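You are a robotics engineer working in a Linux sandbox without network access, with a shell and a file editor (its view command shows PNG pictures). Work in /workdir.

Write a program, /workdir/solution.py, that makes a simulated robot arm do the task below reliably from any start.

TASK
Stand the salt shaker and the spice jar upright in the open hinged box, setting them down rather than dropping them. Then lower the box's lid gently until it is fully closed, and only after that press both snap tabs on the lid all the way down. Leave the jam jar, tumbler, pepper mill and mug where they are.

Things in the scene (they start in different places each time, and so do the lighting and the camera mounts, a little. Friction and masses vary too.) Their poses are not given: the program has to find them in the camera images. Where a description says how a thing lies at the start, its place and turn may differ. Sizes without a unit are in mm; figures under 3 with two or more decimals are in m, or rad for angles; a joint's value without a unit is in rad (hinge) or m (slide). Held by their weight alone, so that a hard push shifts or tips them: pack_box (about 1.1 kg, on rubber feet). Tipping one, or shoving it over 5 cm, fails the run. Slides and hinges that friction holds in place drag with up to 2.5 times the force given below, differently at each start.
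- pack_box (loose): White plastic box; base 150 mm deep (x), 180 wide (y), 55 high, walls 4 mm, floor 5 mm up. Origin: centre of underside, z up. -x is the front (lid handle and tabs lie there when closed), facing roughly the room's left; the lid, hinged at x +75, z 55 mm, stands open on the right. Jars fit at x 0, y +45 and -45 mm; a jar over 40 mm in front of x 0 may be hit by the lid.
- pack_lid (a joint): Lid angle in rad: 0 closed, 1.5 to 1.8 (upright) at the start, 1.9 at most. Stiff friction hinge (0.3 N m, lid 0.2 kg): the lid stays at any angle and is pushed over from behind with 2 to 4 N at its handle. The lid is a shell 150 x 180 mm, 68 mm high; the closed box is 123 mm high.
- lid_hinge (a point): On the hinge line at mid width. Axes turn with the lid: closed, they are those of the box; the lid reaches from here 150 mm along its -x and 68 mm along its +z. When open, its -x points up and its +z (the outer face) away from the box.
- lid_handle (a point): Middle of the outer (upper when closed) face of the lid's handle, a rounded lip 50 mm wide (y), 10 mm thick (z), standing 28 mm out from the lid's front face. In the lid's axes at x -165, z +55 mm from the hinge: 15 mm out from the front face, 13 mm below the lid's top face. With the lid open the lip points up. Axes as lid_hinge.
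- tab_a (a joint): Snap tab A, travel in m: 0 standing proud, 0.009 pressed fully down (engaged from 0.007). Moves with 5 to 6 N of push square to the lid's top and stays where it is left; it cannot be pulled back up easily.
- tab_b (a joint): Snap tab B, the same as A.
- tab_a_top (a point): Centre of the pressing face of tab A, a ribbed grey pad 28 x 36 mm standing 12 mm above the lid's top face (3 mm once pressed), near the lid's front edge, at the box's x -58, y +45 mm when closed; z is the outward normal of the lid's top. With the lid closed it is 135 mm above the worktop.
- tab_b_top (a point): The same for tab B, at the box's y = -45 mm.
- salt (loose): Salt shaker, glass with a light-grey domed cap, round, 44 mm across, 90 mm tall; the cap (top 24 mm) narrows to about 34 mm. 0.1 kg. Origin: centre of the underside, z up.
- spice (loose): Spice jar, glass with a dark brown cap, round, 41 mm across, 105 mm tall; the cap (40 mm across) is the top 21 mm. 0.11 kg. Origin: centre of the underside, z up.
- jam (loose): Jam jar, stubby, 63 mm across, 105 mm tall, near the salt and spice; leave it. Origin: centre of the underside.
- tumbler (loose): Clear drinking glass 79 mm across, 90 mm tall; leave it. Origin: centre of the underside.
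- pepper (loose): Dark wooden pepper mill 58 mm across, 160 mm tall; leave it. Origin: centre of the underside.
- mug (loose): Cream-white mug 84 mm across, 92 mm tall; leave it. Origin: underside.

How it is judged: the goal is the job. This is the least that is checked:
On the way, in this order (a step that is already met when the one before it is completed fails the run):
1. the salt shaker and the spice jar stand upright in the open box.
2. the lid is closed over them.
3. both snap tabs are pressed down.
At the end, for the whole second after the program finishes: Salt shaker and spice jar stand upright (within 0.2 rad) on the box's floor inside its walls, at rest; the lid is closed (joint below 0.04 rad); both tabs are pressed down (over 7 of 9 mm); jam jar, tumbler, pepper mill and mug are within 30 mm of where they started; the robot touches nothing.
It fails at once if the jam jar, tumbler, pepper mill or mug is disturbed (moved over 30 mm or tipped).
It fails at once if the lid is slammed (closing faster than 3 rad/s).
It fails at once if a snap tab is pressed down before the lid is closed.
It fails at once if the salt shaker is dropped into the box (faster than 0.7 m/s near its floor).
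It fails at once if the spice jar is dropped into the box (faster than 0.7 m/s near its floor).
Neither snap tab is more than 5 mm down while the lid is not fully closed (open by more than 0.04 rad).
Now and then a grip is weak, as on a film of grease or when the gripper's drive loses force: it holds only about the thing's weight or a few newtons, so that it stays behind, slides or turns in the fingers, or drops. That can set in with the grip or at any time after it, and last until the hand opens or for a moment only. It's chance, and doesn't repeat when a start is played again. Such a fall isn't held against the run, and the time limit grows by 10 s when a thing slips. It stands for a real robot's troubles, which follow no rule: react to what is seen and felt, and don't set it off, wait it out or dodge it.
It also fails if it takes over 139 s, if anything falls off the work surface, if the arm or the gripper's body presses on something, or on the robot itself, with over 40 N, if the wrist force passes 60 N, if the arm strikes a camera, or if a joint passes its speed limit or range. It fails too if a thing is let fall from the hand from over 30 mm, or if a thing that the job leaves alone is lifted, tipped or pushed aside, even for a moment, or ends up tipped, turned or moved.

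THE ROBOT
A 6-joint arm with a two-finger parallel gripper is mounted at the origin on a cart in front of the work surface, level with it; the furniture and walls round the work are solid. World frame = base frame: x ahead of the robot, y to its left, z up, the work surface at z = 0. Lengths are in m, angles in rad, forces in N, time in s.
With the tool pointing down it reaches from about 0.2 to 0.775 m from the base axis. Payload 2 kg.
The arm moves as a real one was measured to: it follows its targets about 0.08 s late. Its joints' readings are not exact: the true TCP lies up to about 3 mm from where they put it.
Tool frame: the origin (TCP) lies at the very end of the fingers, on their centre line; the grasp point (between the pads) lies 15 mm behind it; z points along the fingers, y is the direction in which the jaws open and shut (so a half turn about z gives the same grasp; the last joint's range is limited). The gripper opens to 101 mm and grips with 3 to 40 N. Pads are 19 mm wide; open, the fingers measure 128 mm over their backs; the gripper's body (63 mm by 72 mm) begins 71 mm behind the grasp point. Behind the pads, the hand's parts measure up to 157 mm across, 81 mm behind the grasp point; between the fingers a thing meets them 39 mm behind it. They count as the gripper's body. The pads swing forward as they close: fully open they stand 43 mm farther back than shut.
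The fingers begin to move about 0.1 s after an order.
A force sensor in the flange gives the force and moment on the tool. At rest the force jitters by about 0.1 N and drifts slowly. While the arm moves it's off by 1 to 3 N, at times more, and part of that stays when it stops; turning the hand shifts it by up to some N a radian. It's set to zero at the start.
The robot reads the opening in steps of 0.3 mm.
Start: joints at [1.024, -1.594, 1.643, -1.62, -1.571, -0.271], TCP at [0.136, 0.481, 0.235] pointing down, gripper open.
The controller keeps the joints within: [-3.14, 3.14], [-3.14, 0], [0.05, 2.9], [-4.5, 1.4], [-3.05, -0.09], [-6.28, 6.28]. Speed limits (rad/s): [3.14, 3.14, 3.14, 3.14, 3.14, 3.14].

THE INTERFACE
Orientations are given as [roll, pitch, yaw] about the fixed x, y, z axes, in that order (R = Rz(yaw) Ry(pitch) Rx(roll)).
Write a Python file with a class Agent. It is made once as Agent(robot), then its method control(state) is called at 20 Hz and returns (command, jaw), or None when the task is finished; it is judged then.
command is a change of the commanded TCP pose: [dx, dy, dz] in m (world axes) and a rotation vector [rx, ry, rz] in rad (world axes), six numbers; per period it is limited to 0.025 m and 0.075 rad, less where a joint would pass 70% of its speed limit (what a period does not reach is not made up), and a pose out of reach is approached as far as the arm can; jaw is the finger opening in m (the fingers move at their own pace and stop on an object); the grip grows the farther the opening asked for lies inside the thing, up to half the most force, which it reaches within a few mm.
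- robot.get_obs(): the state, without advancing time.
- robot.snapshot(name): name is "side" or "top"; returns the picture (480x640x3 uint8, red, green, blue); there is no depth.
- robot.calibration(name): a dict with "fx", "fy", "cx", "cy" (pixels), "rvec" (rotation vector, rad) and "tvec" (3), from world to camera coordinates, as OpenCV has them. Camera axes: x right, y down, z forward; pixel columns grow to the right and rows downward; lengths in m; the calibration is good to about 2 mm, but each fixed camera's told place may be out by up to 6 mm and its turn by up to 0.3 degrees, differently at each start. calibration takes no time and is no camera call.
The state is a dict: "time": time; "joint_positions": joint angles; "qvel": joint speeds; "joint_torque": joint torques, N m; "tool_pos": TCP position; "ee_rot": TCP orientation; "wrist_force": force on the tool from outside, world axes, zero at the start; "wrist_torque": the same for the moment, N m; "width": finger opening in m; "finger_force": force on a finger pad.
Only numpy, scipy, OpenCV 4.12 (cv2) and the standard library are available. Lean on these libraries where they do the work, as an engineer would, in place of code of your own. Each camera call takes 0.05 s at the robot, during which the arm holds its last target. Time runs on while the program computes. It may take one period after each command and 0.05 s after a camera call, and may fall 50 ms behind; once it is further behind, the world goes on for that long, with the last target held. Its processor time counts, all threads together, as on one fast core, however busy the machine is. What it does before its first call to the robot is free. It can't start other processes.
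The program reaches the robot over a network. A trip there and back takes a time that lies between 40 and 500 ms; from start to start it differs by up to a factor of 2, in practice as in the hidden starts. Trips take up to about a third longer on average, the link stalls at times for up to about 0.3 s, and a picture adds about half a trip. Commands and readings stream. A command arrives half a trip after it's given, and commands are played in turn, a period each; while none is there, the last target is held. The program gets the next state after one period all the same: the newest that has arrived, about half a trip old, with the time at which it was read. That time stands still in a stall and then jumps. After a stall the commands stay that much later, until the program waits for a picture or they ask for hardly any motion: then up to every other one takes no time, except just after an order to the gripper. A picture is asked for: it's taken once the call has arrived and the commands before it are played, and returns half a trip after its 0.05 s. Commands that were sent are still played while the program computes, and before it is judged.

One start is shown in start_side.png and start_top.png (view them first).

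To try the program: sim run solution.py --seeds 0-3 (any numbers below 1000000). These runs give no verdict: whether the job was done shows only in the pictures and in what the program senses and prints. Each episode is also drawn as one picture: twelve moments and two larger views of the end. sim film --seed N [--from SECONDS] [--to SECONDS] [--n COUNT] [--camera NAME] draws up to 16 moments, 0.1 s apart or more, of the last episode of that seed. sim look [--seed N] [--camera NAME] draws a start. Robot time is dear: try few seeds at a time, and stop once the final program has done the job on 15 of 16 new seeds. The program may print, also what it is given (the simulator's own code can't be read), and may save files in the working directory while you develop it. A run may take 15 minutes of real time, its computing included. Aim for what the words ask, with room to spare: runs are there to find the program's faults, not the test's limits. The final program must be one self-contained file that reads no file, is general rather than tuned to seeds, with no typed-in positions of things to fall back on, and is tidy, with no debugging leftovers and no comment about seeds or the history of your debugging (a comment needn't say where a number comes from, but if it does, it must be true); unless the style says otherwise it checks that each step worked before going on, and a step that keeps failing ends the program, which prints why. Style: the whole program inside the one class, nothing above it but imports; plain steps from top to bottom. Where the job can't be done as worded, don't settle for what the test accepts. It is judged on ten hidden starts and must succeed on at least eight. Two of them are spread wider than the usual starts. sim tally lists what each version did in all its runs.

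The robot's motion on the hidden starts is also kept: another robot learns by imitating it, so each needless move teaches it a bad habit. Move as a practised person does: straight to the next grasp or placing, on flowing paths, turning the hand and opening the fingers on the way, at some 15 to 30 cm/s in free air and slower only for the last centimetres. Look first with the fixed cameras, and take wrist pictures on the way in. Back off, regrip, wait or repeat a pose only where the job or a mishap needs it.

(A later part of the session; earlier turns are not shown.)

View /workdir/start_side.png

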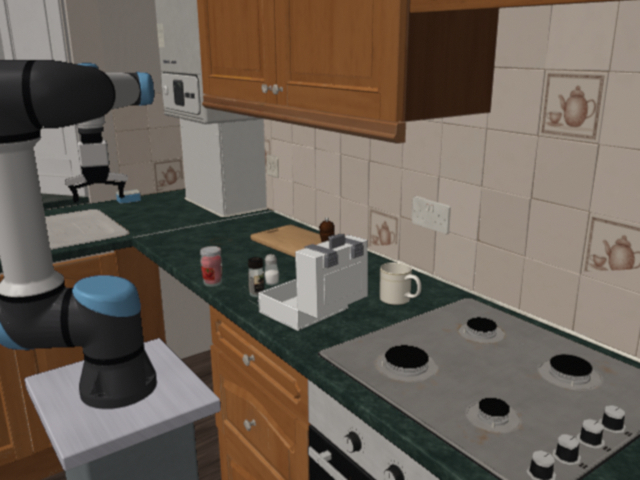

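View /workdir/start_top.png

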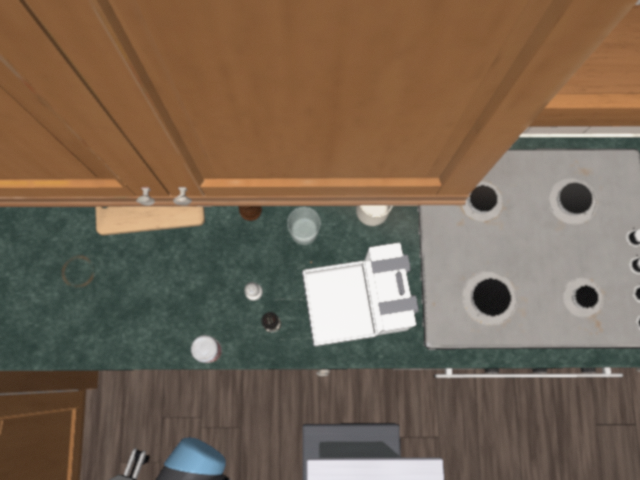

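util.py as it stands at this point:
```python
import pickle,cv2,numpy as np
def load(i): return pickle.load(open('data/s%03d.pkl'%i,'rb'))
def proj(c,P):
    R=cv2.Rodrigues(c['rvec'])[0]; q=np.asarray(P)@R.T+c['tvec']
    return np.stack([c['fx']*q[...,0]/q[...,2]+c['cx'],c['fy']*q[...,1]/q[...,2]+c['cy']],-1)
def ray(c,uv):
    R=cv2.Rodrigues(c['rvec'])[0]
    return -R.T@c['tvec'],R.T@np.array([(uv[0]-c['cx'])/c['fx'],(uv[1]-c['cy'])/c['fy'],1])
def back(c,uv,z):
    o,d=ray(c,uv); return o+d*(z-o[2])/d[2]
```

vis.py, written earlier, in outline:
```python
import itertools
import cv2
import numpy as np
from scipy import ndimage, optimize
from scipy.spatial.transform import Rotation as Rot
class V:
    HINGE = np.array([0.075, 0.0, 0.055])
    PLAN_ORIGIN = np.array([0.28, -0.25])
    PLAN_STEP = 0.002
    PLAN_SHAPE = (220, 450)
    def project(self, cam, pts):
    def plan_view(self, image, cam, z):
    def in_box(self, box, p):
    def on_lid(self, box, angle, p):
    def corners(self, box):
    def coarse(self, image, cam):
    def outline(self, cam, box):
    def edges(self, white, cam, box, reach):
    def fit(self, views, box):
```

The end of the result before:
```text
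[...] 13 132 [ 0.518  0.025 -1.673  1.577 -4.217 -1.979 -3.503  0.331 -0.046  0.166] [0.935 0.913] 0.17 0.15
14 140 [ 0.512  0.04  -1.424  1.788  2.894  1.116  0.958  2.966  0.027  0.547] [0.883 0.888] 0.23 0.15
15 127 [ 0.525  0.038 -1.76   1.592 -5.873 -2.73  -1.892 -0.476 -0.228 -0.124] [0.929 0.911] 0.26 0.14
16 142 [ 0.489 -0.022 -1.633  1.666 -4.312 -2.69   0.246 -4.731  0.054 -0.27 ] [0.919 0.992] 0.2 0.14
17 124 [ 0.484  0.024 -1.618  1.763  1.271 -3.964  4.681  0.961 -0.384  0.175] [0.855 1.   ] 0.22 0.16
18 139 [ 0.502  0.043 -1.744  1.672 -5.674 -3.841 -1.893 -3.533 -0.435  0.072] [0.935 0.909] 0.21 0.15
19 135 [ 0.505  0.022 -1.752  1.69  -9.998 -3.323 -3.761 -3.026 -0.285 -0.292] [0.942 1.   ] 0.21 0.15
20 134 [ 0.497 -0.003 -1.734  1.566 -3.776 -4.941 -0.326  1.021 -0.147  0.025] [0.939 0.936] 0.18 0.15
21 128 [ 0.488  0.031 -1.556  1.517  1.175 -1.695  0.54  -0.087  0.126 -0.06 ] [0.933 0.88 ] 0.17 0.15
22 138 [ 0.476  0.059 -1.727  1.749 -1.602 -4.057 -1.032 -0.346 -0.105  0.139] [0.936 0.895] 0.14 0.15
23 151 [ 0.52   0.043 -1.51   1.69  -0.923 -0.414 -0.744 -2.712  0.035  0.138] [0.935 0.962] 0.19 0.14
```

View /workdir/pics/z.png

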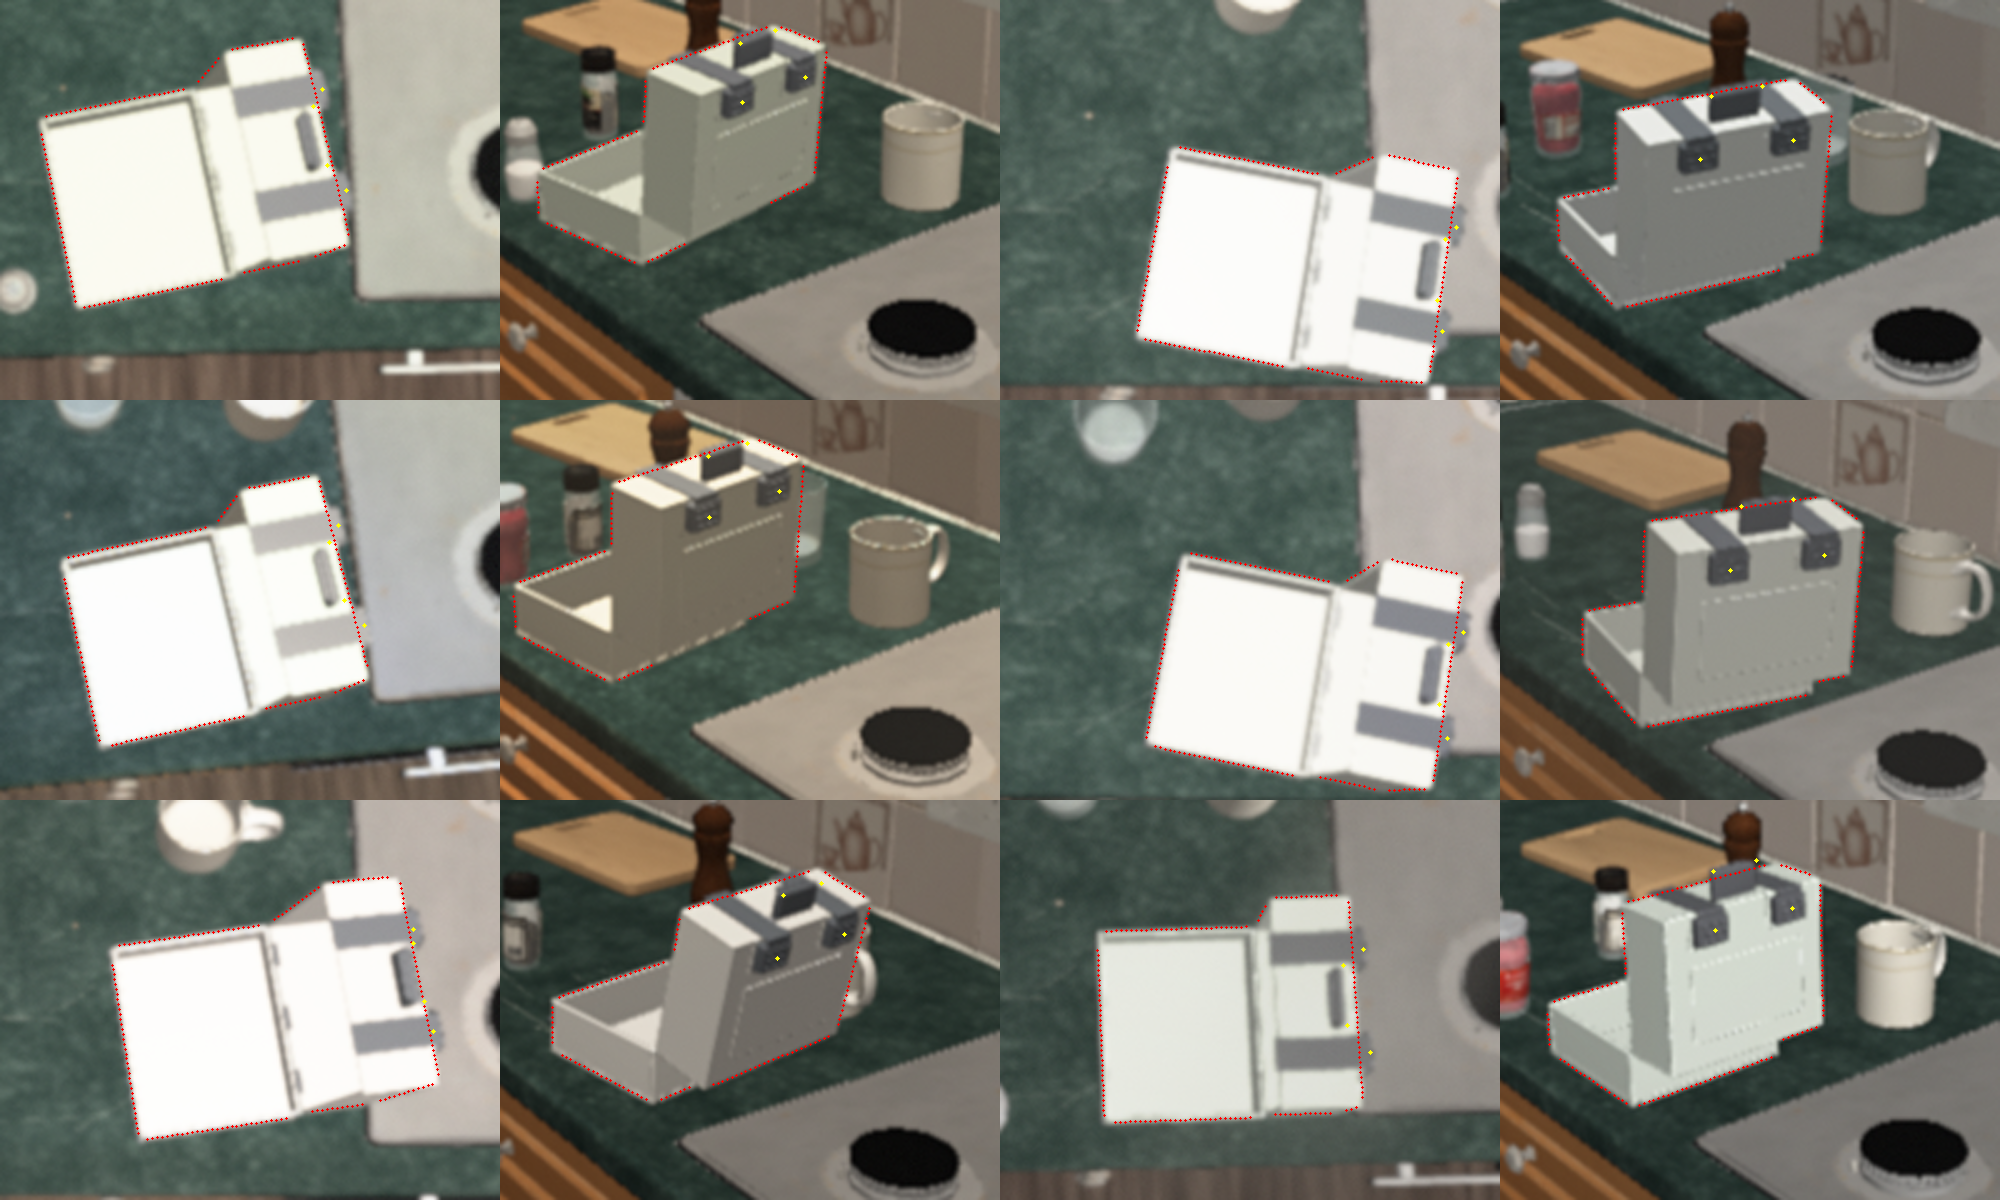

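```bash
cd /workdir; python3 - <<'E'
s=open('vis.py').read()
s=s[:s.index('    def fit(')]
s+='''    def adjusted(self, cam, error):
        turn = Rot.from_rotvec(error[3:] * self.SR)
        return dict(cam, rvec=(turn * Rot.from_rotvec(cam["rvec"])).as_rotvec(),
                    tvec=turn.apply(cam["tvec"]) + error[:3] * self.ST)
    SR=.0015;ST=.002;W=1.0
    def fit(self, views, box):
        whites = [im.min(axis=2).astype(np.float32) for im, _ in views]
        p = np.r_[box, np.zeros(14)]
        cams=lambda p:[self.adjusted(c,p[6+6*i:12+6*i]) for i,(_,c) in enumerate(views)]
        for reach in (10, 5, 2.5):
            found = [self.edges(w, c, p[:4], reach) for w, c in zip(whites, cams(p))]
            def res(p):
                pts = self.corners(p[:4]); out=[]
                for i, (cam, (mix, n, px, _)) in enumerate(zip(cams(p), found)):
                    e=((mix @ self.project(cam, pts) - px) * n).sum(axis=1) + p[4 + i]
                    out.append(self.W*e/(1+(e/.5)**2)**.25)
                return np.concatenate(out + [p[4:]])
            r = optimize.least_squares(res, p, x_scale=[.002,.002,.02,.02]+[1]*14,ftol=1e-4)
            p = r.x
        return p, cams(p), found, r
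'''
open('vis.py','w').write(s)
E
cat > t2.py <<'E'
from util import *; from vis import *; import time
np.set_printoptions(precision=3,suppress=True,linewidth=200)
v=V()
def burner(im,c,P,r):
    u=proj(c,P).round().astype(int); g=im[u[1]-r:u[1]+r,u[0]-r-8:u[0]+r+8].mean(2)
    m=g<(np.percentile(g,5)+np.percentile(g,80))/2
    l,n=ndimage.label(m); m=ndimage.binary_fill_holes(l==l[r,r+8]); y,x=ndimage.center_of_mass(m)
    return [u[0]-r-8+x,u[1]-r+y]
d=load(0); P=back(d['ctop'],(490,292),.02);print(P)
for W in (.5,1,2):
  v.W=W;A=[]
  for i in range(24):
    d=load(i)
    b=v.coarse(d['top'],d['ctop'])
    p,cams,found,r=v.fit([(d['top'],d['ctop']),(d['side'],d['cside'])],[*b[1:],1.65])
    u=burner(d['top'],d['ctop'],P,32); w=burner(d['side'],d['cside'],P,22)
    A.append(np.r_[back(d['ctop'],u,.02)[:2],back(cams[0],u,.02)[:2],back(d['cside'],w,.02)[:2],back(cams[1],w,.02)[:2]])
  A=np.array(A)*1000
  if W==1: print((A-np.median(A,0)).round(1))
  print(W,A.mean(0),A.std(0))
E
python3 t2.py
```

```text
[ 0.513 -0.288  0.02 ]
0.5 [ 528.319 -292.408  527.372 -291.867  534.186 -284.134  535.085 -284.552] [4.185 4.964 3.077 4.464 5.454 5.859 2.612 3.399]
[[-4.5  7.9 -0.2  1.1  0.2 -7.1  0.9  0.5]
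 [ 2.4 -1.5  0.2 -2.  -6.8 -3.5 -0.2 -2. ]
 [ 5.1 -0.3  3.8  1.5  8.5 11.6  4.4  2. ]
 [ 1.1 -7.2  0.9 -8.7  0.1 -4.7  1.8 -5. ]
 [-6.8  5.1 -4.2  0.3 -4.3 -6.3 -3.  -1.8]
 [-1.8  0.2 -2.  -0.2  2.4  4.7 -0.4 -1.1]
 [ 1.  -1.4 -0.7 -0.6 -1.5  5.7 -2.2 -0.2]
 [ 1.3 -2.   3.6 -1.8 12.4  9.1  3.1 -1. ]
 [ 5.6 -0.2  0.9  1.5 -8.   1.2  0.   0.1]
 [-0.4 -5.5  0.8 -7.6 -0.1 -6.3 -1.2 -7.7]
 [-0.6  3.3 -1.3  3.9  2.3  9.9 -0.   2.9]
 [-7.7 -1.5 -4.7 -1.6  9.6 10.7 -1.  -0. ]
 [-1.4  4.4 -3.1  4.1 -1.8  5.9 -0.8  2.4]
 [ 9.4  2.1  6.5  1.1 -1.4 -1.7  5.8  0.4]
 [ 0.3  5.3  0.9  2.6 -2.9 -0.8  1.6  2.9]
 [ 1.2  2.4  0.5  0.2 -3.6 -2.8  1.   0.5]
 [-4.9 -7.  -2.3 -7.4  5.7  0.8 -2.2 -7.5]
 [-6.3  2.6 -5.4 -0.6 -4.5 -3.  -2.1  0. ]
 [ 1.5  7.2  1.2  7.1  2.9  8.8  0.9  3.4]
 [ 4.4  8.1  3.9  6.3  4.1  5.1  5.9  5.2]
 [ 5.7  4.3  2.6  1.7 -7.  -6.   3.2  0.4]
 [-0.3 -9.4 -0.8 -9.7  1.7 -1.1  2.3 -3.9]
 [-2.4 -5.8 -5.8 -5.5 -8.8 -2.9 -3.6 -4.3]
 [-2.3 -5.5 -0.6 -5.2  4.5  2.7 -2.2 -6.3]]
1 [ 528.319 -292.408  527.256 -291.881  534.186 -284.134  534.999 -284.649] [4.185 4.964 3.028 4.436 5.454 5.859 2.581 3.377]
2 [ 528.319 -292.408  527.134 -291.951  534.186 -284.134  534.556 -284.918] [4.185 4.964 3.019 4.351 5.454 5.859 2.551 3.324]
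```

```bash
cd /workdir; cat >> vis.py <<'E'
    def classes(self, image, cam, z):
        plan = cv2.GaussianBlur(self.plan_view(image, cam, z), (0, 0), 0.8)
        red, green, _ = cv2.split(plan)
        tint = (green - red) / (green + red + 20)
        table = tint > np.percentile(tint, 60)
        level, table_tint = np.median(green[table]), np.median(tint[table])
        neutral = (tint < 0.5 * table_tint)
        light = neutral & (green > 1.5 * level) & (tint > -0.08)
        dark = (tint < 0.7 * table_tint) & (green < 0.75 * level) & (tint > -0.13)
        clear = ~neutral & (green < 1.5 * level)
        return light, dark, clear, plan
    def disc(self, mask, clear, r, r1):
        d = np.hypot(*np.mgrid[-20:21, -20:21]) * self.PLAN_STEP
        share = lambda m, k: cv2.filter2D(np.float32(m), -1, np.float32(k / k.sum()))
        ring=(d > r1) & (d < r1 + .006)
        score = share(mask, d < r) * (1-share(mask, ring)) * np.minimum(share(clear,(d>.032)&(d<.04))/.6,1)
        _, peak, _, cell = cv2.minMaxLoc(score)
        cell=np.array(cell[::-1])
        cells=np.argwhere(mask); cells=cells[np.linalg.norm(cells-cell,axis=1)*self.PLAN_STEP<r1+.002]
        score[cell[0]-15:cell[0]+15,cell[1]-15:cell[1]+15]=0
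        return peak, score.max(), self.PLAN_ORIGIN+cells.mean(0)*self.PLAN_STEP
E
cat > t3.py <<'E'
from util import *; from vis import *; import time
np.set_printoptions(precision=3,suppress=True,linewidth=200)
v=V();T=[];S=[]
for i in range(24):
    d=load(i)
    b=v.coarse(d['top'],d['ctop'])
    p,cams,found,r=v.fit([(d['top'],d['ctop']),(d['side'],d['cside'])],[*b[1:],1.65])
    l,k,c,plan=v.classes(d['top'],cams[0],.045); a=v.disc(l,c,.019,.025)
    l,k,c,plan=v.classes(d['top'],cams[0],.098); b=v.disc(k,c,.018,.024)
    print(i,p[:4],np.hstack(a),np.hstack(b))
    if i%2: T.append(np.dstack([l,c*.4,k])*255)
    row=[]
    for xy,h,rad in((a[2],.09,.022),(b[2],.105,.0205)):
        u=v.project(cams[1],[*xy,.05])[0].round().astype(int)-[18,30]
        im=cv2.resize(d['side'][u[1]:u[1]+60,u[0]:u[0]+36,::-1],None,fx=4,fy=4,interpolation=cv2.INTER_CUBIC)
        for q in v.project(cams[1],[[xy[0]+s*rad*.87,xy[1]-s*rad*.49,z] for s in(-1,1) for z in np.arange(0,h+.001,.015)]): cv2.circle(im,tuple(np.round((q-u+.5)*4-.5).astype(int)),1,(0,255,255),-1)
        row.append(im)
    S.append(np.hstack(row))
cv2.imwrite('pics/z.png',np.vstack([np.hstack(T[i:i+3]) for i in range(0,12,3)]))
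cv2.imwrite('pics/z2.png',np.vstack([np.hstack(S[i:i+6]) for i in range(0,24,6)]))
E
python3 t3.py
```

View /workdir/pics/z.png

View /workdir/pics/z2.png

```text
0 [ 0.505  0.084 -1.391  1.667] [0.997 0.563 0.419 0.198] [0.964 0.198 0.578 0.295]
1 [ 0.478  0.014 -1.769  1.704] [0.993 0.675 0.431 0.451] [0.847 0.162 0.421 0.274]
2 [ 0.481  0.03  -1.735  1.551] [0.895 0.854 0.711 0.114] [0.948 0.234 0.594 0.347]
3 [ 0.485  0.048 -1.536  1.715] [0.986 0.599 0.571 0.349] [0.876 0.23  0.474 0.401]
4 [ 0.487  0.001 -1.742  1.575] [1.    0.837 0.45  0.249] [0.944 0.173 0.564 0.363]
5 [ 0.52   0.061 -1.664  1.531] [0.969 0.595 0.416 0.443] [0.96  0.233 0.416 0.218]
6 [ 0.485  0.087 -1.679  1.668] [1.    0.588 0.496 0.296] [0.924 0.141 0.431 0.439]
7 [ 0.526  0.054 -1.624  1.651] [1.    0.495 0.48  0.372] [0.928 0.637 0.581 0.283]
8 [ 0.505  0.016 -1.459  1.537] [1.    0.489 0.403 0.253] [0.936 0.259 0.457 0.365]
9 [ 0.487  0.07  -1.454  1.651] [1.    0.827 0.446 0.436] [0.928 0.222 0.555 0.266]
10 [ 0.486  0.008 -1.716  1.556] [0.992 0.858 0.446 0.448] [0.904 0.167 0.526 0.293]
11 [ 0.48  -0.007 -1.758  1.648] [0.934 0.5   0.507 0.371] [0.916 0.277 0.414 0.312]
12 [ 0.526  0.081 -1.705  1.595] [1.    0.494 0.403 0.212] [0.952 0.19  0.56  0.329]
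13 [ 0.519  0.036 -1.672  1.587] [1.    0.49  0.422 0.296] [0.936 0.214 0.473 0.415]
14 [ 0.509  0.032 -1.424  1.783] [0.997 0.635 0.463 0.419] [0.92  0.254 0.492 0.303]
15 [ 0.529  0.051 -1.757  1.606] [0.997 0.488 0.408 0.403] [0.438 0.329 0.478 0.2  ]
16 [ 0.497 -0.01  -1.633  1.678] [1.    0.651 0.475 0.284] [0.94  0.181 0.558 0.341]
17 [ 0.493  0.018 -1.621  1.759] [1.    0.688 0.504 0.35 ] [0.884 0.245 0.461 0.234]
18 [ 0.509  0.058 -1.742  1.689] [0.996 0.531 0.511 0.365] [0.892 0.259 0.464 0.285]
19 [ 0.511  0.046 -1.749  1.712] [0.993 0.761 0.42  0.303] [0.92  0.231 0.536 0.289]
20 [ 0.504  0.005 -1.736  1.574] [1.    0.494 0.521 0.285] [0.908 0.532 0.415 0.346]
21 [ 0.491  0.029 -1.558  1.514] [1.    0.854 0.463 0.347] [0.94  0.084 0.597 0.287]
22 [ 0.481  0.063 -1.729  1.752] [0.948 0.705 0.531 0.352] [0.912 0.185 0.464 0.244]
23 [ 0.522  0.048 -1.511  1.693] [0.99  0.526 0.427 0.412] [0.936 0.119 0.441 0.274]
[ WARN:0@4.768] global loadsave.cpp:1063 imwrite_ Unsupported depth image for selected encoder is fallbacked to CV_8U.
```

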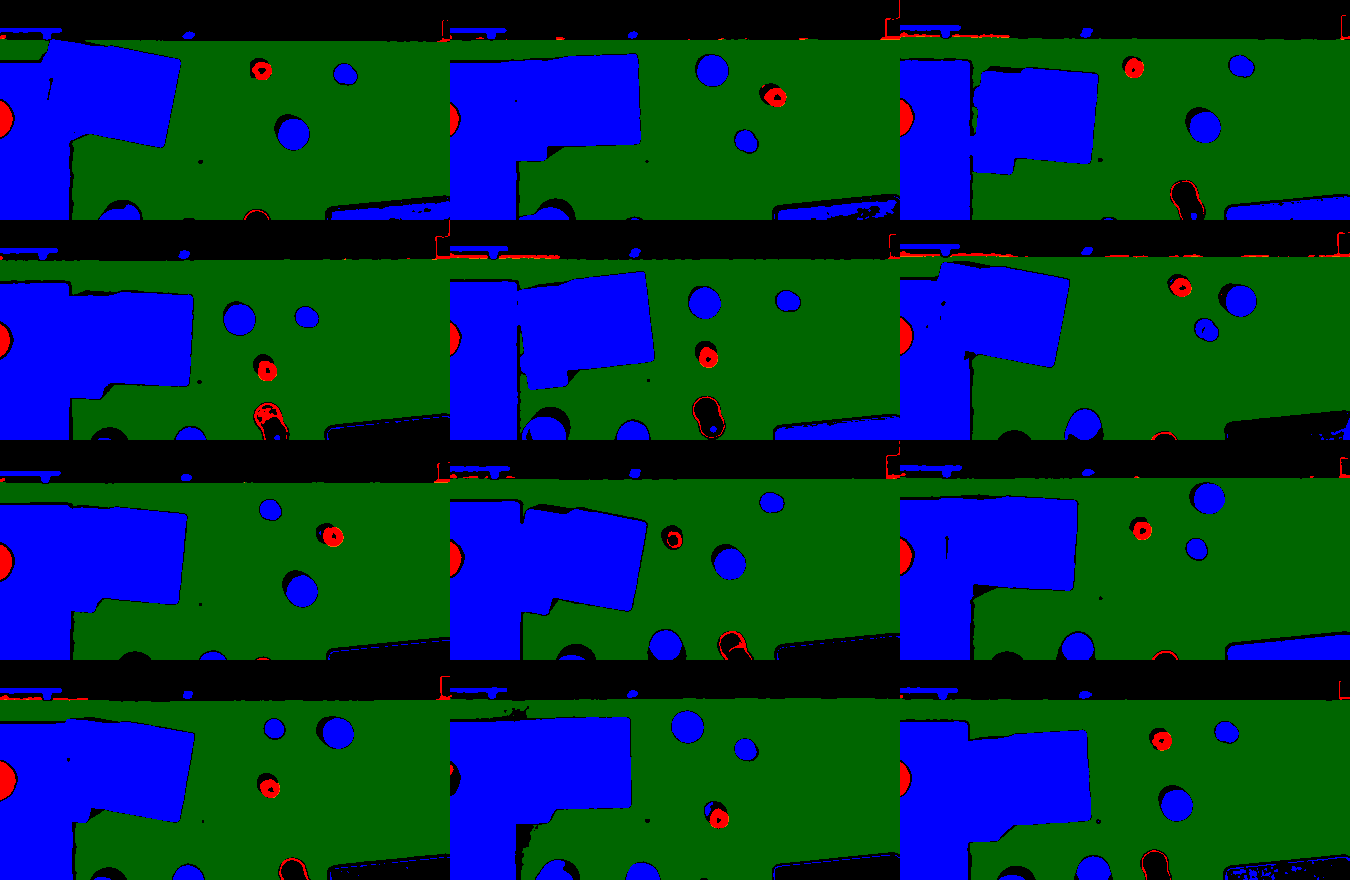

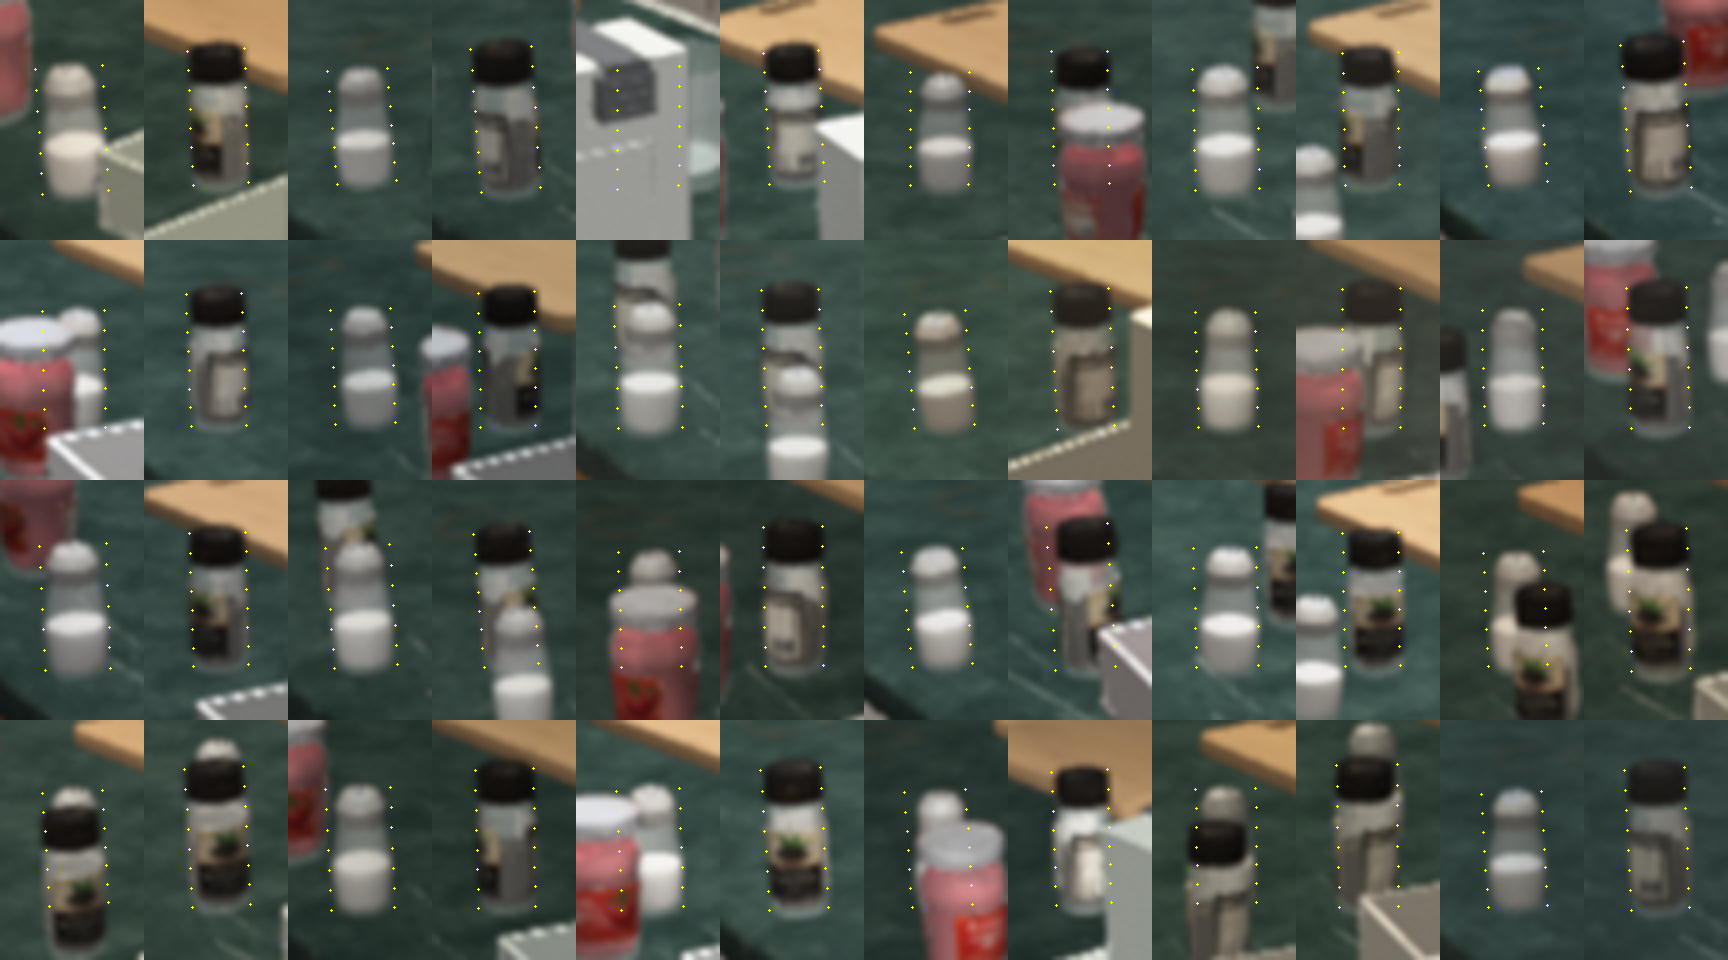

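```bash
cd /workdir; cat > solution.py <<'E'
import itertools

import cv2
import numpy as np
from scipy import ndimage, optimize
from scipy.spatial.transform import Rotation as Rot


class Agent:
    """Packs the salt and the spice into the hinged box, shuts the lid and presses its tabs.

    A hand pose is (x, y, z, yaw, lean): the TCP, the heading of the jaws' axis, and the
    hand's lean about that axis. A box pose is (x, y, yaw, lid angle).
    """

    class Failed(Exception):
        """A step cannot be done; the message says why."""

    PERIOD = 0.05
    FAST, SLOW = 0.28, 0.03
    TURN_RATE = 1.3

    JARS = {"salt": dict(radius=0.022, height=0.090, grip_z=0.070),
            "spice": dict(radius=0.0205, height=0.105, grip_z=0.083)}
    HINGE = np.array([0.075, 0.0, 0.055])
    FLOOR_Z, WALL_Z = 0.005, 0.055

    PAD_OFFSET = 0.021
    WRIST_OFFSET = 0.333
    PLAN_ORIGIN, PLAN_STEP, PLAN_SHAPE = np.array([0.28, -0.25]), 0.002, (240, 450)

    def __init__(self, robot):
        self.robot = robot
        self.script = self.run()

    def control(self, state):
        self.state = state
        try:
            return next(self.script, None)
        except self.Failed as reason:
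            print("Giving up:", reason)
            return None

    def run(self):
        self.pose = np.r_[self.state["tool_pos"], self.state["ee_rot"][2] - np.pi / 2, 0.0]
        self.jaw = self.state["width"]
        self.locate_box()
        jars = self.find_jars(self.top)
        order = sorted(jars, key=lambda n: np.linalg.norm(jars[n] - self.box[:2]))
        for name in order:
            side = 1 if jars[name][0] >= max(p[0] for p in jars.values()) else -1
            yield from self.pick(name, jars[name])
            yield from self.place(name, side)
        yield from self.close_lid()
        for side in (1, -1):
            yield from self.press_tab(side)
        yield from self.move([(self.pose + [0, 0, 0.07, 0, 0], self.FAST)])
        yield from self.settle()
        self.robot.snapshot("top"); self.robot.snapshot("side")

    def pick(self, name, xy):
        jar = self.JARS[name]
        yaw, lean = self.choose_grasp(xy)
        turn = self.orientation(yaw, lean)
        grasp = np.r_[np.r_[xy, jar["grip_z"]] + turn.apply([0, 0, self.PAD_OFFSET]), yaw, lean]
        self.hold = grasp[2]
        above = np.r_[grasp[:3] + turn.apply([0, 0, -0.075]), yaw, lean]
        route = []
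        if self.pose[2] < 0.13:
            route.append((np.r_[self.pose[:2], 0.15, self.pose[3:]], self.FAST))
        route += [(above, self.FAST, 0.075), (grasp + 0.2 * (above - grasp), 0.2), (grasp, 0.08)]
        yield from self.move(route)
        self.jaw = 0.02
        yield from self.wait(2.0, lambda: self.state["finger_force"] > 12)
        print(name, xy, yaw, lean, self.state["width"], self.state["finger_force"])

    def place(self, name, side):
        yaw, lean = self.box[2] + np.pi / 2, self.pose[4]
        spot = self.in_box(self.box, [-0.004, 0.042 * side, 0])[:2]
        spot = spot + self.orientation(yaw, lean).apply([0, 0, self.PAD_OFFSET])[:2]
        down = np.r_[spot, self.hold + self.FLOOR_Z, yaw, lean]
        high = self.hold + 0.13
        up = np.array([0, 0, 1.0, 0, 0])
        yield from self.move([(np.r_[self.pose[:2], high, self.pose[3:]], self.FAST),
                              (np.r_[spot, high, yaw, lean], self.FAST),
                              (down + 0.012 * up, 0.2), (down - 0.002 * up, self.SLOW)])
        yield from self.settle()
        print("placed", self.state["wrist_force"], self.state["width"])
        self.jaw = self.state["width"] + 0.018
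        yield from self.wait(1.5, lambda: self.state["finger_force"] < 1)

    def lid_pose(self, angle):
        contact = self.on_lid(self.box, angle, [-0.166, 0, 0.055])
        return np.r_[contact + self.in_box([0, 0, self.box[2]], [0.0095, 0, 0]), self.box[2] + np.pi / 2, 0]

    def close_lid(self):
        start = self.lid_pose(self.box[3] + 0.1)
        yield from self.move([(np.r_[self.pose[:2], 0.15, self.pose[3:]], self.FAST),
                              (np.r_[self.pose[:2], 0.27, start[3:]], self.FAST, 0.0),
                              (np.r_[start[:2], 0.27, start[3:]], self.FAST), (start, 0.15)])
        self.robot.snapshot("top"); self.robot.snapshot("side")
        arc = [(self.lid_pose(self.box[3] - 0.05), 0.06)]
        arc += [(self.lid_pose(a), 0.14) for a in np.linspace(self.box[3] - 0.15, 0.15, 12)]
        end = np.r_[self.in_box(self.box, [-0.092, 0, 0.108]), start[3:]]
        yield from self.move(arc + [(end, self.SLOW)], lambda: self.state["wrist_force"][2] > 12)
        yield from self.settle()
        print("lid", self.state["wrist_force"], self.state["tool_pos"])

    def press_tab(self, side):
        top = np.r_[self.in_box(self.box, [-0.058, 0.045 * side, 0.135]), self.pose[3:]]
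        up = np.array([0, 0, 1.0, 0, 0])
        yield from self.move([(np.r_[self.pose[:2], 0.152, self.pose[3:]], 0.15), (top + 0.017 * up, 0.15),
                              (top + 0.003 * up, 0.08), (top - 0.012 * up, 0.012)],
                             lambda: self.state["wrist_force"][2] > 22)
        yield from self.settle()
        print("tab", self.state["wrist_force"], self.state["tool_pos"])

    def choose_grasp(self, xy):
        excess = max(0.0, xy[0] - 0.555)
        if excess > 0:
            return 1.3, np.arcsin(excess / self.WRIST_OFFSET / np.sin(1.3))
        best = (np.inf,)
        room = ndimage.distance_transform_edt(~self.clutter(xy)) * self.PLAN_STEP
        for yaw in np.arange(-1.2, 1.95, 0.1):
            reach = np.outer([-0.06, -0.045, 0.045, 0.06], [np.cos(yaw), np.sin(yaw)])
            cells = (xy + reach - self.PLAN_ORIGIN) / self.PLAN_STEP
            gap = ndimage.map_coordinates(room, cells.T, order=1, mode="nearest").min()
            best = min(best, (abs(yaw - 0.3) + 100 * max(0, 0.03 - gap), yaw))
        return best[1], 0.0

    def clutter(self, xy):
        labels, _ = self.segment(self.top, 0.07)
        own = labels[tuple(np.round((xy - self.PLAN_ORIGIN) / self.PLAN_STEP).astype(int))]
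        mask = (labels > 0) & (labels != own)
        mask[:50] = False
        return mask

    # Motion

    def orientation(self, yaw, lean):
        return Rot.from_euler("ZXY", [yaw + np.pi / 2, np.pi, -lean])

    def command(self, pose):
        turn = self.orientation(*pose[3:]) * self.orientation(*self.pose[3:]).inv()
        change = np.r_[pose[:3] - self.pose[:3], turn.as_rotvec()]
        self.pose = np.array(pose)
        return change, self.jaw

    def move(self, route, stop=lambda: False):
        poses = np.array([self.pose] + [leg[0] for leg in route])
        legs = np.diff(poses, axis=0)
        durations = np.maximum(np.linalg.norm(legs[:, :3], axis=1) / [leg[1] for leg in route],
                               np.linalg.norm(legs[:, 3:], axis=1) / self.TURN_RATE)
        times = np.r_[0, np.cumsum(durations + 1e-6)]
        ticks = np.arange(-0.1, times[-1] + 0.2, self.PERIOD)
        path = np.array([np.interp(ticks, times, axis) for axis in poses.T]).T
        path = ndimage.convolve1d(path, np.hanning(9) / np.hanning(9).sum(), axis=0, mode="nearest")
        path[-1] = poses[-1]
        for tick, pose in zip(ticks, path):
            if stop():
                return True
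            for begin, leg in zip(times, route):
                if len(leg) > 2 and tick >= begin:
                    self.jaw = leg[2]
            yield self.command(pose)
        return False

    def wait(self, seconds, done=lambda: False):
        for _ in range(round(seconds / self.PERIOD)):
            if done():
                return True
            yield self.command(self.pose)
        return False

    def settle(self):
        yield from self.wait(0.8)

    # Geometry

    def in_box(self, box, points):
        return Rot.from_euler("z", box[2]).apply(points) + [box[0], box[1], 0]

    def on_lid(self, box, angle, points):
        return self.in_box(box, Rot.from_euler("y", angle).apply(points) + self.HINGE)

    def corners(self, box):
        base = list(itertools.product((-0.075, 0.075), (-0.09, 0.09), (0, 0.055)))
        lid = list(itertools.product((-0.15, 0), (-0.09, 0.09), (0, 0.068)))
        return np.vstack([self.in_box(box, base), self.on_lid(box, box[3], lid)])

    def project(self, cam, points):
        seen = Rot.from_rotvec(cam["rvec"]).apply(np.reshape(points, (-1, 3))) + cam["tvec"]
        return seen[:, :2] / seen[:, 2:] * [cam["fx"], cam["fy"]] + [cam["cx"], cam["cy"]]

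    def plan_view(self, image, cam, z):
        cells = np.float32([[0, 0], [0, 200], [200, 0], [200, 200]])
        world = np.c_[self.PLAN_ORIGIN + cells * self.PLAN_STEP, [z] * 4]
        warp = cv2.getPerspectiveTransform(np.float32(self.project(cam, world)), cells[:, ::-1].copy())
        return cv2.warpPerspective(image, warp, self.PLAN_SHAPE[::-1]).astype(np.float32)

    # Vision

    def locate_box(self):
        self.top, side = self.robot.snapshot("top"), self.robot.snapshot("side")
        cams = [self.robot.calibration("top"), self.robot.calibration("side")]
        self.box, self.cams = self.fit_box([self.top, side], cams, self.search_box(self.top, cams[0]))
        print("box", self.box)

    def search_box(self, image, cam):
        white = self.plan_view(image, cam, self.WALL_Z).min(axis=2)
        u, v = np.mgrid[-65:66, -65:66] * self.PLAN_STEP
        best = (-np.inf,)
        for yaw in np.arange(-0.7, 0.71, 0.07) - np.pi / 2:
            x, y = u * np.cos(yaw) + v * np.sin(yaw), v * np.cos(yaw) - u * np.sin(yaw)
            out = np.maximum(np.abs(x) - 0.075, np.abs(y) - 0.09)
            inside, around = (out < 0) & (out > -0.03), (out > 0) & (out < 0.014) & (x < 0.06)
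            score = cv2.filter2D(white, -1, np.float32(inside / inside.sum() - around / around.sum()))
            _, peak, _, cell = cv2.minMaxLoc(score)
            best = max(best, (peak, *(self.PLAN_ORIGIN + np.array(cell[::-1]) * self.PLAN_STEP), yaw))
        return np.r_[best[1:], 1.65]

    def outline(self, cam, box):
        pixels = np.float32(self.project(cam, self.corners(box)))
        weights, normals, unit = [], [], np.eye(16)
        for own, other in ((0, 8), (8, 0)):
            hull = own + cv2.convexHull(pixels[own:own + 8], returnPoints=False).ravel()
            cover = cv2.convexHull(pixels[other:other + 8])
            for a, b in zip(hull, np.roll(hull, -1)):
                edge = pixels[b] - pixels[a]
                length = np.linalg.norm(edge)
                for t in np.arange(3, length - 3, 2) / length:
                    if cv2.pointPolygonTest(cover, (pixels[a] + t * edge).tolist(), True) < -2:
                        weights.append((1 - t) * unit[a] + t * unit[b])
                        normals.append([edge[1] / length, -edge[0] / length])
        return np.array(weights), np.array(normals)

    def find_edges(self, image, cam, box, reach):
        weights, normals = self.outline(cam, box)
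        pixels = weights @ self.project(cam, self.corners(box))
        steps = np.arange(-reach, reach + 0.01, 0.25)
        probes = pixels[:, None] + steps[:, None] * normals[:, None]
        white = np.minimum.reduce(cv2.split(image))
        profile = ndimage.map_coordinates(white, [probes[..., 1], probes[..., 0]], float, order=1)
        drop = -ndimage.gaussian_filter1d(profile, 3, axis=1, order=1, mode="nearest")
        at = drop.argmax(axis=1)
        good = (drop.max(axis=1) > 1.5) & (at > 0) & (at < len(steps) - 1)
        return weights[good], normals[good], (pixels + steps[at, None] * normals)[good], good.mean()

    def fit_box(self, images, cams, box):
        def corrected(params):
            result = []
            for cam, error in zip(cams, params[6:].reshape(2, 6)):
                turn = Rot.from_rotvec(0.0015 * error[3:])
                result.append(dict(cam, rvec=(turn * Rot.from_rotvec(cam["rvec"])).as_rotvec(),
                                   tvec=turn.apply(cam["tvec"]) + 0.002 * error[:3]))
            return result

        def residuals(params, edges):
            corners, result = self.corners(params[:4]), [params[4:]]
            for cam, bloom, (weights, normals, pixels, _) in zip(corrected(params), params[4:6], edges):
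                miss = ((weights @ self.project(cam, corners) - pixels) * normals).sum(axis=1) + bloom
                result.append(miss / (1 + (miss / 0.5) ** 2) ** 0.25)
            return np.concatenate(result)

        params = np.r_[box, np.zeros(14)]
        for reach in (10, 5, 2.5):
            edges = [self.find_edges(image, cam, params[:4], reach)
                     for image, cam in zip(images, corrected(params))]
            params = optimize.least_squares(residuals, params, args=(edges,), ftol=1e-3,
                                            x_scale=[0.002, 0.002, 0.02, 0.02] + [1] * 14).x
        if min(found[3] for found in edges) < 0.5:
            raise self.Failed("the box's outline was not found")
        return params[:4], corrected(params)

    def segment(self, image, z):
        plan = cv2.GaussianBlur(self.plan_view(image, self.cams[0], z), (0, 0), 0.8)
        red, green, _ = cv2.split(plan)
        tint = (green - red) / (green + red + 20)
        worktop = tint > np.percentile(tint, 60)
        tint, level = tint / np.median(tint[worktop]), green / np.median(green[worktop])
        mask = ndimage.binary_fill_holes((tint < 0.5) | (level > 1.7), ) if False else (tint < 0.5) | (level > 1.7)
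        cores, _ = ndimage.label(ndimage.distance_transform_edt(mask) > 6)
        distance, nearest = ndimage.distance_transform_edt(cores == 0, return_indices=True)
        return np.where(mask & (distance < 8), cores[tuple(nearest)], 0), (tint, level)

    def find_jars(self, image):
        z = 0.05
        labels, (tint, level) = self.segment(image, z)
        found = {}
        self.dbg = []
        for label in range(1, labels.max() + 1):
            blob = labels == label
            area = blob.sum() * 4
            if area > 6000: continue
            xy = self.PLAN_ORIGIN + np.argwhere(blob).mean(axis=0) * self.PLAN_STEP
            self.dbg.append(np.r_[xy, area, np.median(tint[blob]), np.percentile(level[blob], [30, 70])])
            if 1100 < area < 2900 and -0.6 < np.median(tint[blob]) < 0.25 and xy[0] < 0.66:
                name = "salt" if np.percentile(level[blob], 30) > 1.3 else "spice"
                found[name] = xy
        return found
E
cat > t4.py <<'E'
from util import *; from solution import *; import time
np.set_printoptions(precision=2,suppress=True,linewidth=200)
class R:
    def __init__(s,d): s.d=d
    def snapshot(s,n): return s.d[n]
    def calibration(s,n): return s.d['c'+n]
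if __name__=='__main__':
  for i in range(24):
    a=Agent(R(load(i)));t=time.process_time();a.locate_box();j=a.find_jars(a.top);print(i,j,time.process_time()-t);print(np.array(a.dbg))
E
python3 t4.py
```

```text
box [ 0.51  0.08 -1.39  1.67]
0 {'salt': array([0.42, 0.2 ]), 'spice': array([0.58, 0.3 ])} 0.16774784900000006
[[   0.42    0.2  1596.     -0.03    1.62    2.11]
 [   0.44    0.35 3956.      0.08    1.93    2.53]
 [   0.58    0.3  2000.     -0.07    0.55    0.87]
 [   0.73   -0.05 4624.     -0.13    1.28    2.24]
 [   0.74    0.16 3612.      0.26    1.53    2.17]
 [   0.74    0.34 1852.     -1.22    0.46    0.83]]
box [ 0.48  0.01 -1.77  1.7 ]
1 {'spice': array([0.42, 0.27]), 'salt': array([0.43, 0.45])} 0.15242596699999988
[[   0.42    0.27 1724.     -0.23    0.59    0.83]
 [   0.43    0.45 1908.     -0.08    1.66    2.1 ]
 [   0.55    0.34 4248.     -0.01    1.77    2.6 ]
 [   0.73   -0.02 5484.     -0.1     1.57    2.63]
 [   0.74    0.27 2632.     -1.78    0.43    0.6 ]
 [   0.75    0.13 1644.      0.16    1.72    2.13]]
box [ 0.48  0.03 -1.73  1.55]
2 {'salt': array([0.44, 0.45]), 'spice': array([0.6 , 0.35])} 0.151015267
[[   0.44    0.45 2028.     -0.05    1.52    2.06]
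 [   0.47    0.29 3952.      0.01    1.93    2.47]
 [   0.6     0.35 2212.     -0.17    0.55    0.91]
 [   0.73    0.11 4096.      0.25    1.72    2.17]
 [   0.75    0.32 1132.     -1.5     0.41    0.6 ]
 [   0.75   -0.04  772.     -0.15    1.14    1.27]]
box [ 0.49  0.05 -1.54  1.72]
3 {'spice': array([0.47, 0.4 ]), 'salt': array([0.57, 0.35])} 0.151312828
[[   0.42    0.28 3828.     -0.      2.04    2.61]
 [   0.47    0.4  2116.     -0.23    0.58    0.84]
 [   0.57    0.35 2000.     -0.09    1.66    2.15]
 [   0.75    0.12 1908.      0.13    1.37    2.02]
 [   0.75    0.25 1444.     -1.41    0.55    0.87]]
box [ 0.49  0.   -1.74  1.57]
4 {'salt': array([0.45, 0.25]), 'spice': array([0.57, 0.36])} 0.15480050800000011
[[   0.42    0.39 4032.      0.05    1.89    2.62]
 [   0.45    0.25 1740.     -0.01    1.8     2.3 ]
 [   0.57    0.36 2092.     -0.15    0.53    0.83]
 [   0.73    0.14 4240.      0.22    1.47    2.2 ]
 [   0.75    0.3   916.     -1.07    1.04    1.32]
 [   0.75    0.21  408.     -0.85    1.18    1.37]
 [   0.75    0.24  472.     -0.89    1.16    1.38]]
box [ 0.52  0.06 -1.66  1.53]
5 {'salt': array([0.42, 0.44]), 'spice': array([0.42, 0.22])} 0.147755635
[[   0.42    0.44 2024.      0.03    1.79    2.36]
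 [   0.42    0.22 1548.     -0.07    0.52    0.7 ]
 [   0.54    0.36 4268.      0.09    1.75    2.59]
 [   0.7     0.33 4936.     -1.59    0.53    0.74]
 [   0.75    0.17 1732.      0.23    1.76    2.19]
 [   0.75   -0.04 1464.     -0.2     1.12    1.27]]
box [ 0.49  0.09 -1.68  1.67]
6 {'spice': array([0.43, 0.44]), 'salt': array([0.5, 0.3])} 0.14949506499999976
[[   0.43    0.24 3676.      0.01    2.19    2.62]
 [   0.43    0.44 2056.     -0.18    0.53    0.88]
 [   0.5     0.3  1844.     -0.05    1.81    2.34]
 [   0.73    0.25 5324.     -1.37    0.54    1.07]
 [   0.73    0.14 5212.      0.23    1.44    2.18]
 [   0.74   -0.04 5036.     -0.16    1.27    2.  ]
 [   0.75    0.05  220.     -0.88    1.21    1.4 ]
 [   0.75    0.08  296.     -0.89    1.21    1.39]
 [   0.75    0.34  132.     -1.11    1.07    1.29]
 [   0.75    0.35  132.     -1.11    1.11    1.31]
 [   0.75    0.38  460.     -1.12    1.07    1.27]
 [   0.75    0.4   180.     -1.16    1.07    1.31]]
box [ 0.53  0.05 -1.62  1.65]
7 {'salt': array([0.48, 0.37]), 'spice': array([0.58, 0.28])} 0.15240472800000004
[[   0.48    0.23 3856.      0.06    1.93    2.47]
 [   0.48    0.37 1840.     -0.      1.77    2.12]
 [   0.58    0.28 2048.     -0.02    0.6     0.9 ]
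 [   0.7     0.3  4980.     -1.29    0.55    0.73]
 [   0.74    0.13 3520.      0.27    1.75    2.06]
 [   0.74   -0.04 3844.     -0.08    1.36    2.47]]
box [ 0.51  0.02 -1.46  1.54]
8 {'salt': array([0.4 , 0.25]), 'spice': array([0.46, 0.37])} 0.1572251119999999
[[   0.4     0.25 1748.     -0.02    1.77    2.27]
 [   0.46    0.37 2020.     -0.15    0.55    0.87]
 [   0.55    0.35 4364.      0.03    1.7     2.61]
 [   0.72    0.29 4600.     -1.67    0.46    0.71]
 [   0.74    0.09 2320.      0.25    1.96    2.21]
 [   0.75   -0.03  656.     -0.08    1.23    1.34]]
box [ 0.49  0.07 -1.45  1.65]
9 {'salt': array([0.45, 0.43]), 'spice': array([0.56, 0.27])} 0.15038329600000022
[[   0.45    0.26 3808.      0.08    2.05    2.58]
 [   0.45    0.43 1976.     -0.03    1.69    2.19]
 [   0.56    0.27 2048.     -0.11    0.55    0.88]
 [   0.69    0.27 4632.     -1.62    0.48    0.71]
 [   0.73    0.11 4508.      0.3     1.59    2.18]]
box [ 0.49  0.01 -1.72  1.56]
10 {'salt': array([0.45, 0.45]), 'spice': array([0.53, 0.29])} 0.15985119299999972
[[   0.44    0.22 3684.      0.06    2.03    2.45]
 [   0.45    0.45 1972.     -0.09    1.67    2.12]
 [   0.53    0.29 1904.     -0.07    0.61    0.94]
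 [   0.73    0.21 4772.      0.19    1.45    2.01]
 [   0.73   -0.02 4676.     -0.23    1.4     2.25]
 [   0.74    0.34 2932.     -1.7     0.53    0.76]]
box [ 0.48 -0.01 -1.76  1.65]
11 {'spice': array([0.41, 0.31]), 'salt': array([0.51, 0.37])} 0.16061474199999992
[[   0.41    0.31 1812.     -0.19    0.55    0.8 ]
 [   0.44    0.43 4304.      0.      1.64    2.55]
 [   0.51    0.37 2012.     -0.07    1.58    2.1 ]
 [   0.74   -0.03 3248.     -0.16    1.29    2.  ]
 [   0.74    0.28 2340.     -1.6     0.37    0.59]]
box [ 0.53  0.08 -1.71  1.6 ]
12 {'salt': array([0.4 , 0.21]), 'spice': array([0.56, 0.33])} 0.152940627
[[   0.4     0.21 1672.     -0.05    1.77    2.25]
 [   0.47    0.39 4232.      0.      1.78    2.59]
 [   0.56    0.33 2048.     -0.16    0.55    0.79]
 [   0.72    0.16 5608.      0.24    1.38    2.15]
 [   0.75    0.01  448.     -0.46    1.08    1.12]]
box [ 0.52  0.04 -1.67  1.59]
13 {'salt': array([0.42, 0.3 ]), 'spice': array([0.47, 0.42])} 0.15145769499999995
[[   0.42    0.3  1744.     -0.02    1.74    2.18]
 [   0.47    0.42 2032.     -0.07    0.57    0.87]
 [   0.59    0.36 4372.      0.05    1.62    2.44]
 [   0.74    0.18 2764.      0.27    1.82    2.06]
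 [   0.74    0.01 3028.     -0.08    1.35    2.19]
 [   0.74    0.28 1684.     -1.46    0.51    0.66]]
box [ 0.51  0.03 -1.42  1.78]
14 {'salt': array([0.46, 0.42]), 'spice': array([0.49, 0.3 ])} 0.16303919700000025
[[   0.4     0.29 3900.     -0.      2.      2.57]
 [   0.46    0.42 1948.     -0.09    1.66    2.24]
 [   0.49    0.3  2012.     -0.24    0.56    0.99]
 [   0.74    0.3  2304.     -2.      0.46    0.58]
 [   0.75    0.16 1368.      0.1     1.61    2.23]]
box [ 0.53  0.05 -1.76  1.61]
15 {'salt': array([0.41, 0.4 ]), 'spice': array([0.48, 0.2 ])} 0.15422495699999983
[[   0.41    0.4  1856.     -0.01    1.75    2.19]
 [   0.48    0.2  1868.      0.      0.75    0.91]
 [   0.53    0.31 4120.      0.06    1.74    2.41]
 [   0.72    0.18 5884.      0.31    1.32    1.99]
 [   0.72    0.33 4856.     -1.52    0.57    0.75]
 [   0.73   -0.01 4452.     -0.06    1.28    2.63]]
box [ 0.5  -0.01 -1.63  1.68]
16 {'salt': array([0.47, 0.28]), 'spice': array([0.56, 0.34])} 0.1495046069999999
[[   0.42    0.42 4256.      0.04    1.73    2.47]
 [   0.47    0.28 1856.      0.01    1.79    2.23]
 [   0.56    0.34 2080.     -0.11    0.55    0.81]
 [   0.69    0.13 5764.      0.31    1.36    2.13]
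 [   0.73    0.26 3580.     -1.56    0.42    0.65]
 [   0.73   -0.04 4544.     -0.04    1.22    2.53]]
box [ 0.49  0.02 -1.62  1.76]
17 {'spice': array([0.46, 0.23]), 'salt': array([0.5 , 0.35])} 0.17051161000000015
[[   0.4     0.37 3916.      0.14    1.88    2.46]
 [   0.46    0.23 1600.      0.07    0.62    0.81]
 [   0.5     0.35 1776.     -0.      1.66    2.05]
 [   0.74    0.27 3460.     -1.33    0.5     1.04]
 [   0.74   -0.04 3416.     -0.32    1.2     1.3 ]
 [   0.75    0.36  548.     -1.04    1.03    1.15]
 [   0.75    0.39  256.     -1.08    0.97    1.09]]
box [ 0.51  0.06 -1.74  1.69]
18 {'spice': array([0.46, 0.28]), 'salt': array([0.51, 0.36])} 0.15336367699999975
[[   0.42    0.41 4228.      0.05    1.77    2.66]
 [   0.46    0.28 1856.     -0.19    0.58    0.88]
 [   0.51    0.36 1864.     -0.09    1.67    2.14]
 [   0.74    0.13 2664.      0.19    1.83    2.18]
 [   0.74    0.33 2180.     -1.87    0.42    0.54]]
box [ 0.51  0.05 -1.75  1.71]
19 {'salt': array([0.42, 0.3 ]), 'spice': array([0.54, 0.29])} 0.15842164199999953
[[   0.43    0.43 4212.      0.07    1.69    2.44]
 [   0.42    0.3  1656.     -0.02    1.61    2.06]
 [   0.54    0.29 1876.      0.      0.6     0.86]
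 [   0.73    0.35 4080.     -1.54    0.53    0.69]
 [   0.73    0.12 3724.      0.3     1.74    2.09]
 [   0.74   -0.04 3756.     -0.08    1.28    2.55]]
box [ 0.5   0.01 -1.74  1.57]
20 {'spice': array([0.41, 0.35]), 'salt': array([0.52, 0.29])} 0.14922805500000003
[[   0.41    0.35 1828.     -0.11    0.6     0.83]
 [   0.45    0.24 3760.      0.01    2.01    2.45]
 [   0.52    0.29 1832.     -0.06    1.72    2.2 ]
 [   0.73    0.32 3932.     -1.4     0.53    0.75]]
box [ 0.49  0.03 -1.56  1.51]
21 {'salt': array([0.46, 0.35]), 'spice': array([0.6 , 0.29])} 0.14964045500000012
[[   0.42    0.23 3704.     -0.05    2.22    2.62]
 [   0.46    0.35 1904.     -0.08    1.79    2.6 ]
 [   0.6     0.29 2244.     -0.23    0.58    1.22]]
box [ 0.48  0.06 -1.73  1.75]
22 {'spice': array([0.46, 0.24]), 'salt': array([0.53, 0.35])} 0.15201519799999996
[[   0.41    0.39 4208.     -0.11    1.76    2.51]
 [   0.46    0.24 1828.     -0.36    0.57    0.79]
 [   0.53    0.35 2036.     -0.17    1.58    2.11]
 [   0.73    0.28 3720.     -2.06    0.44    0.7 ]
 [   0.73   -0.04 4676.     -0.26    1.49    2.34]
 [   0.73    0.14 3984.      0.12    1.61    2.15]]
box [ 0.52  0.05 -1.51  1.69]
23 {'salt': array([0.43, 0.41]), 'spice': array([0.44, 0.27])} 0.15098399499999982
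[[   0.43    0.41 1900.      0.01    1.78    2.3 ]
 [   0.44    0.27 1724.     -0.11    0.55    0.77]
 [   0.57    0.31 4216.      0.08    1.8     2.61]]
```

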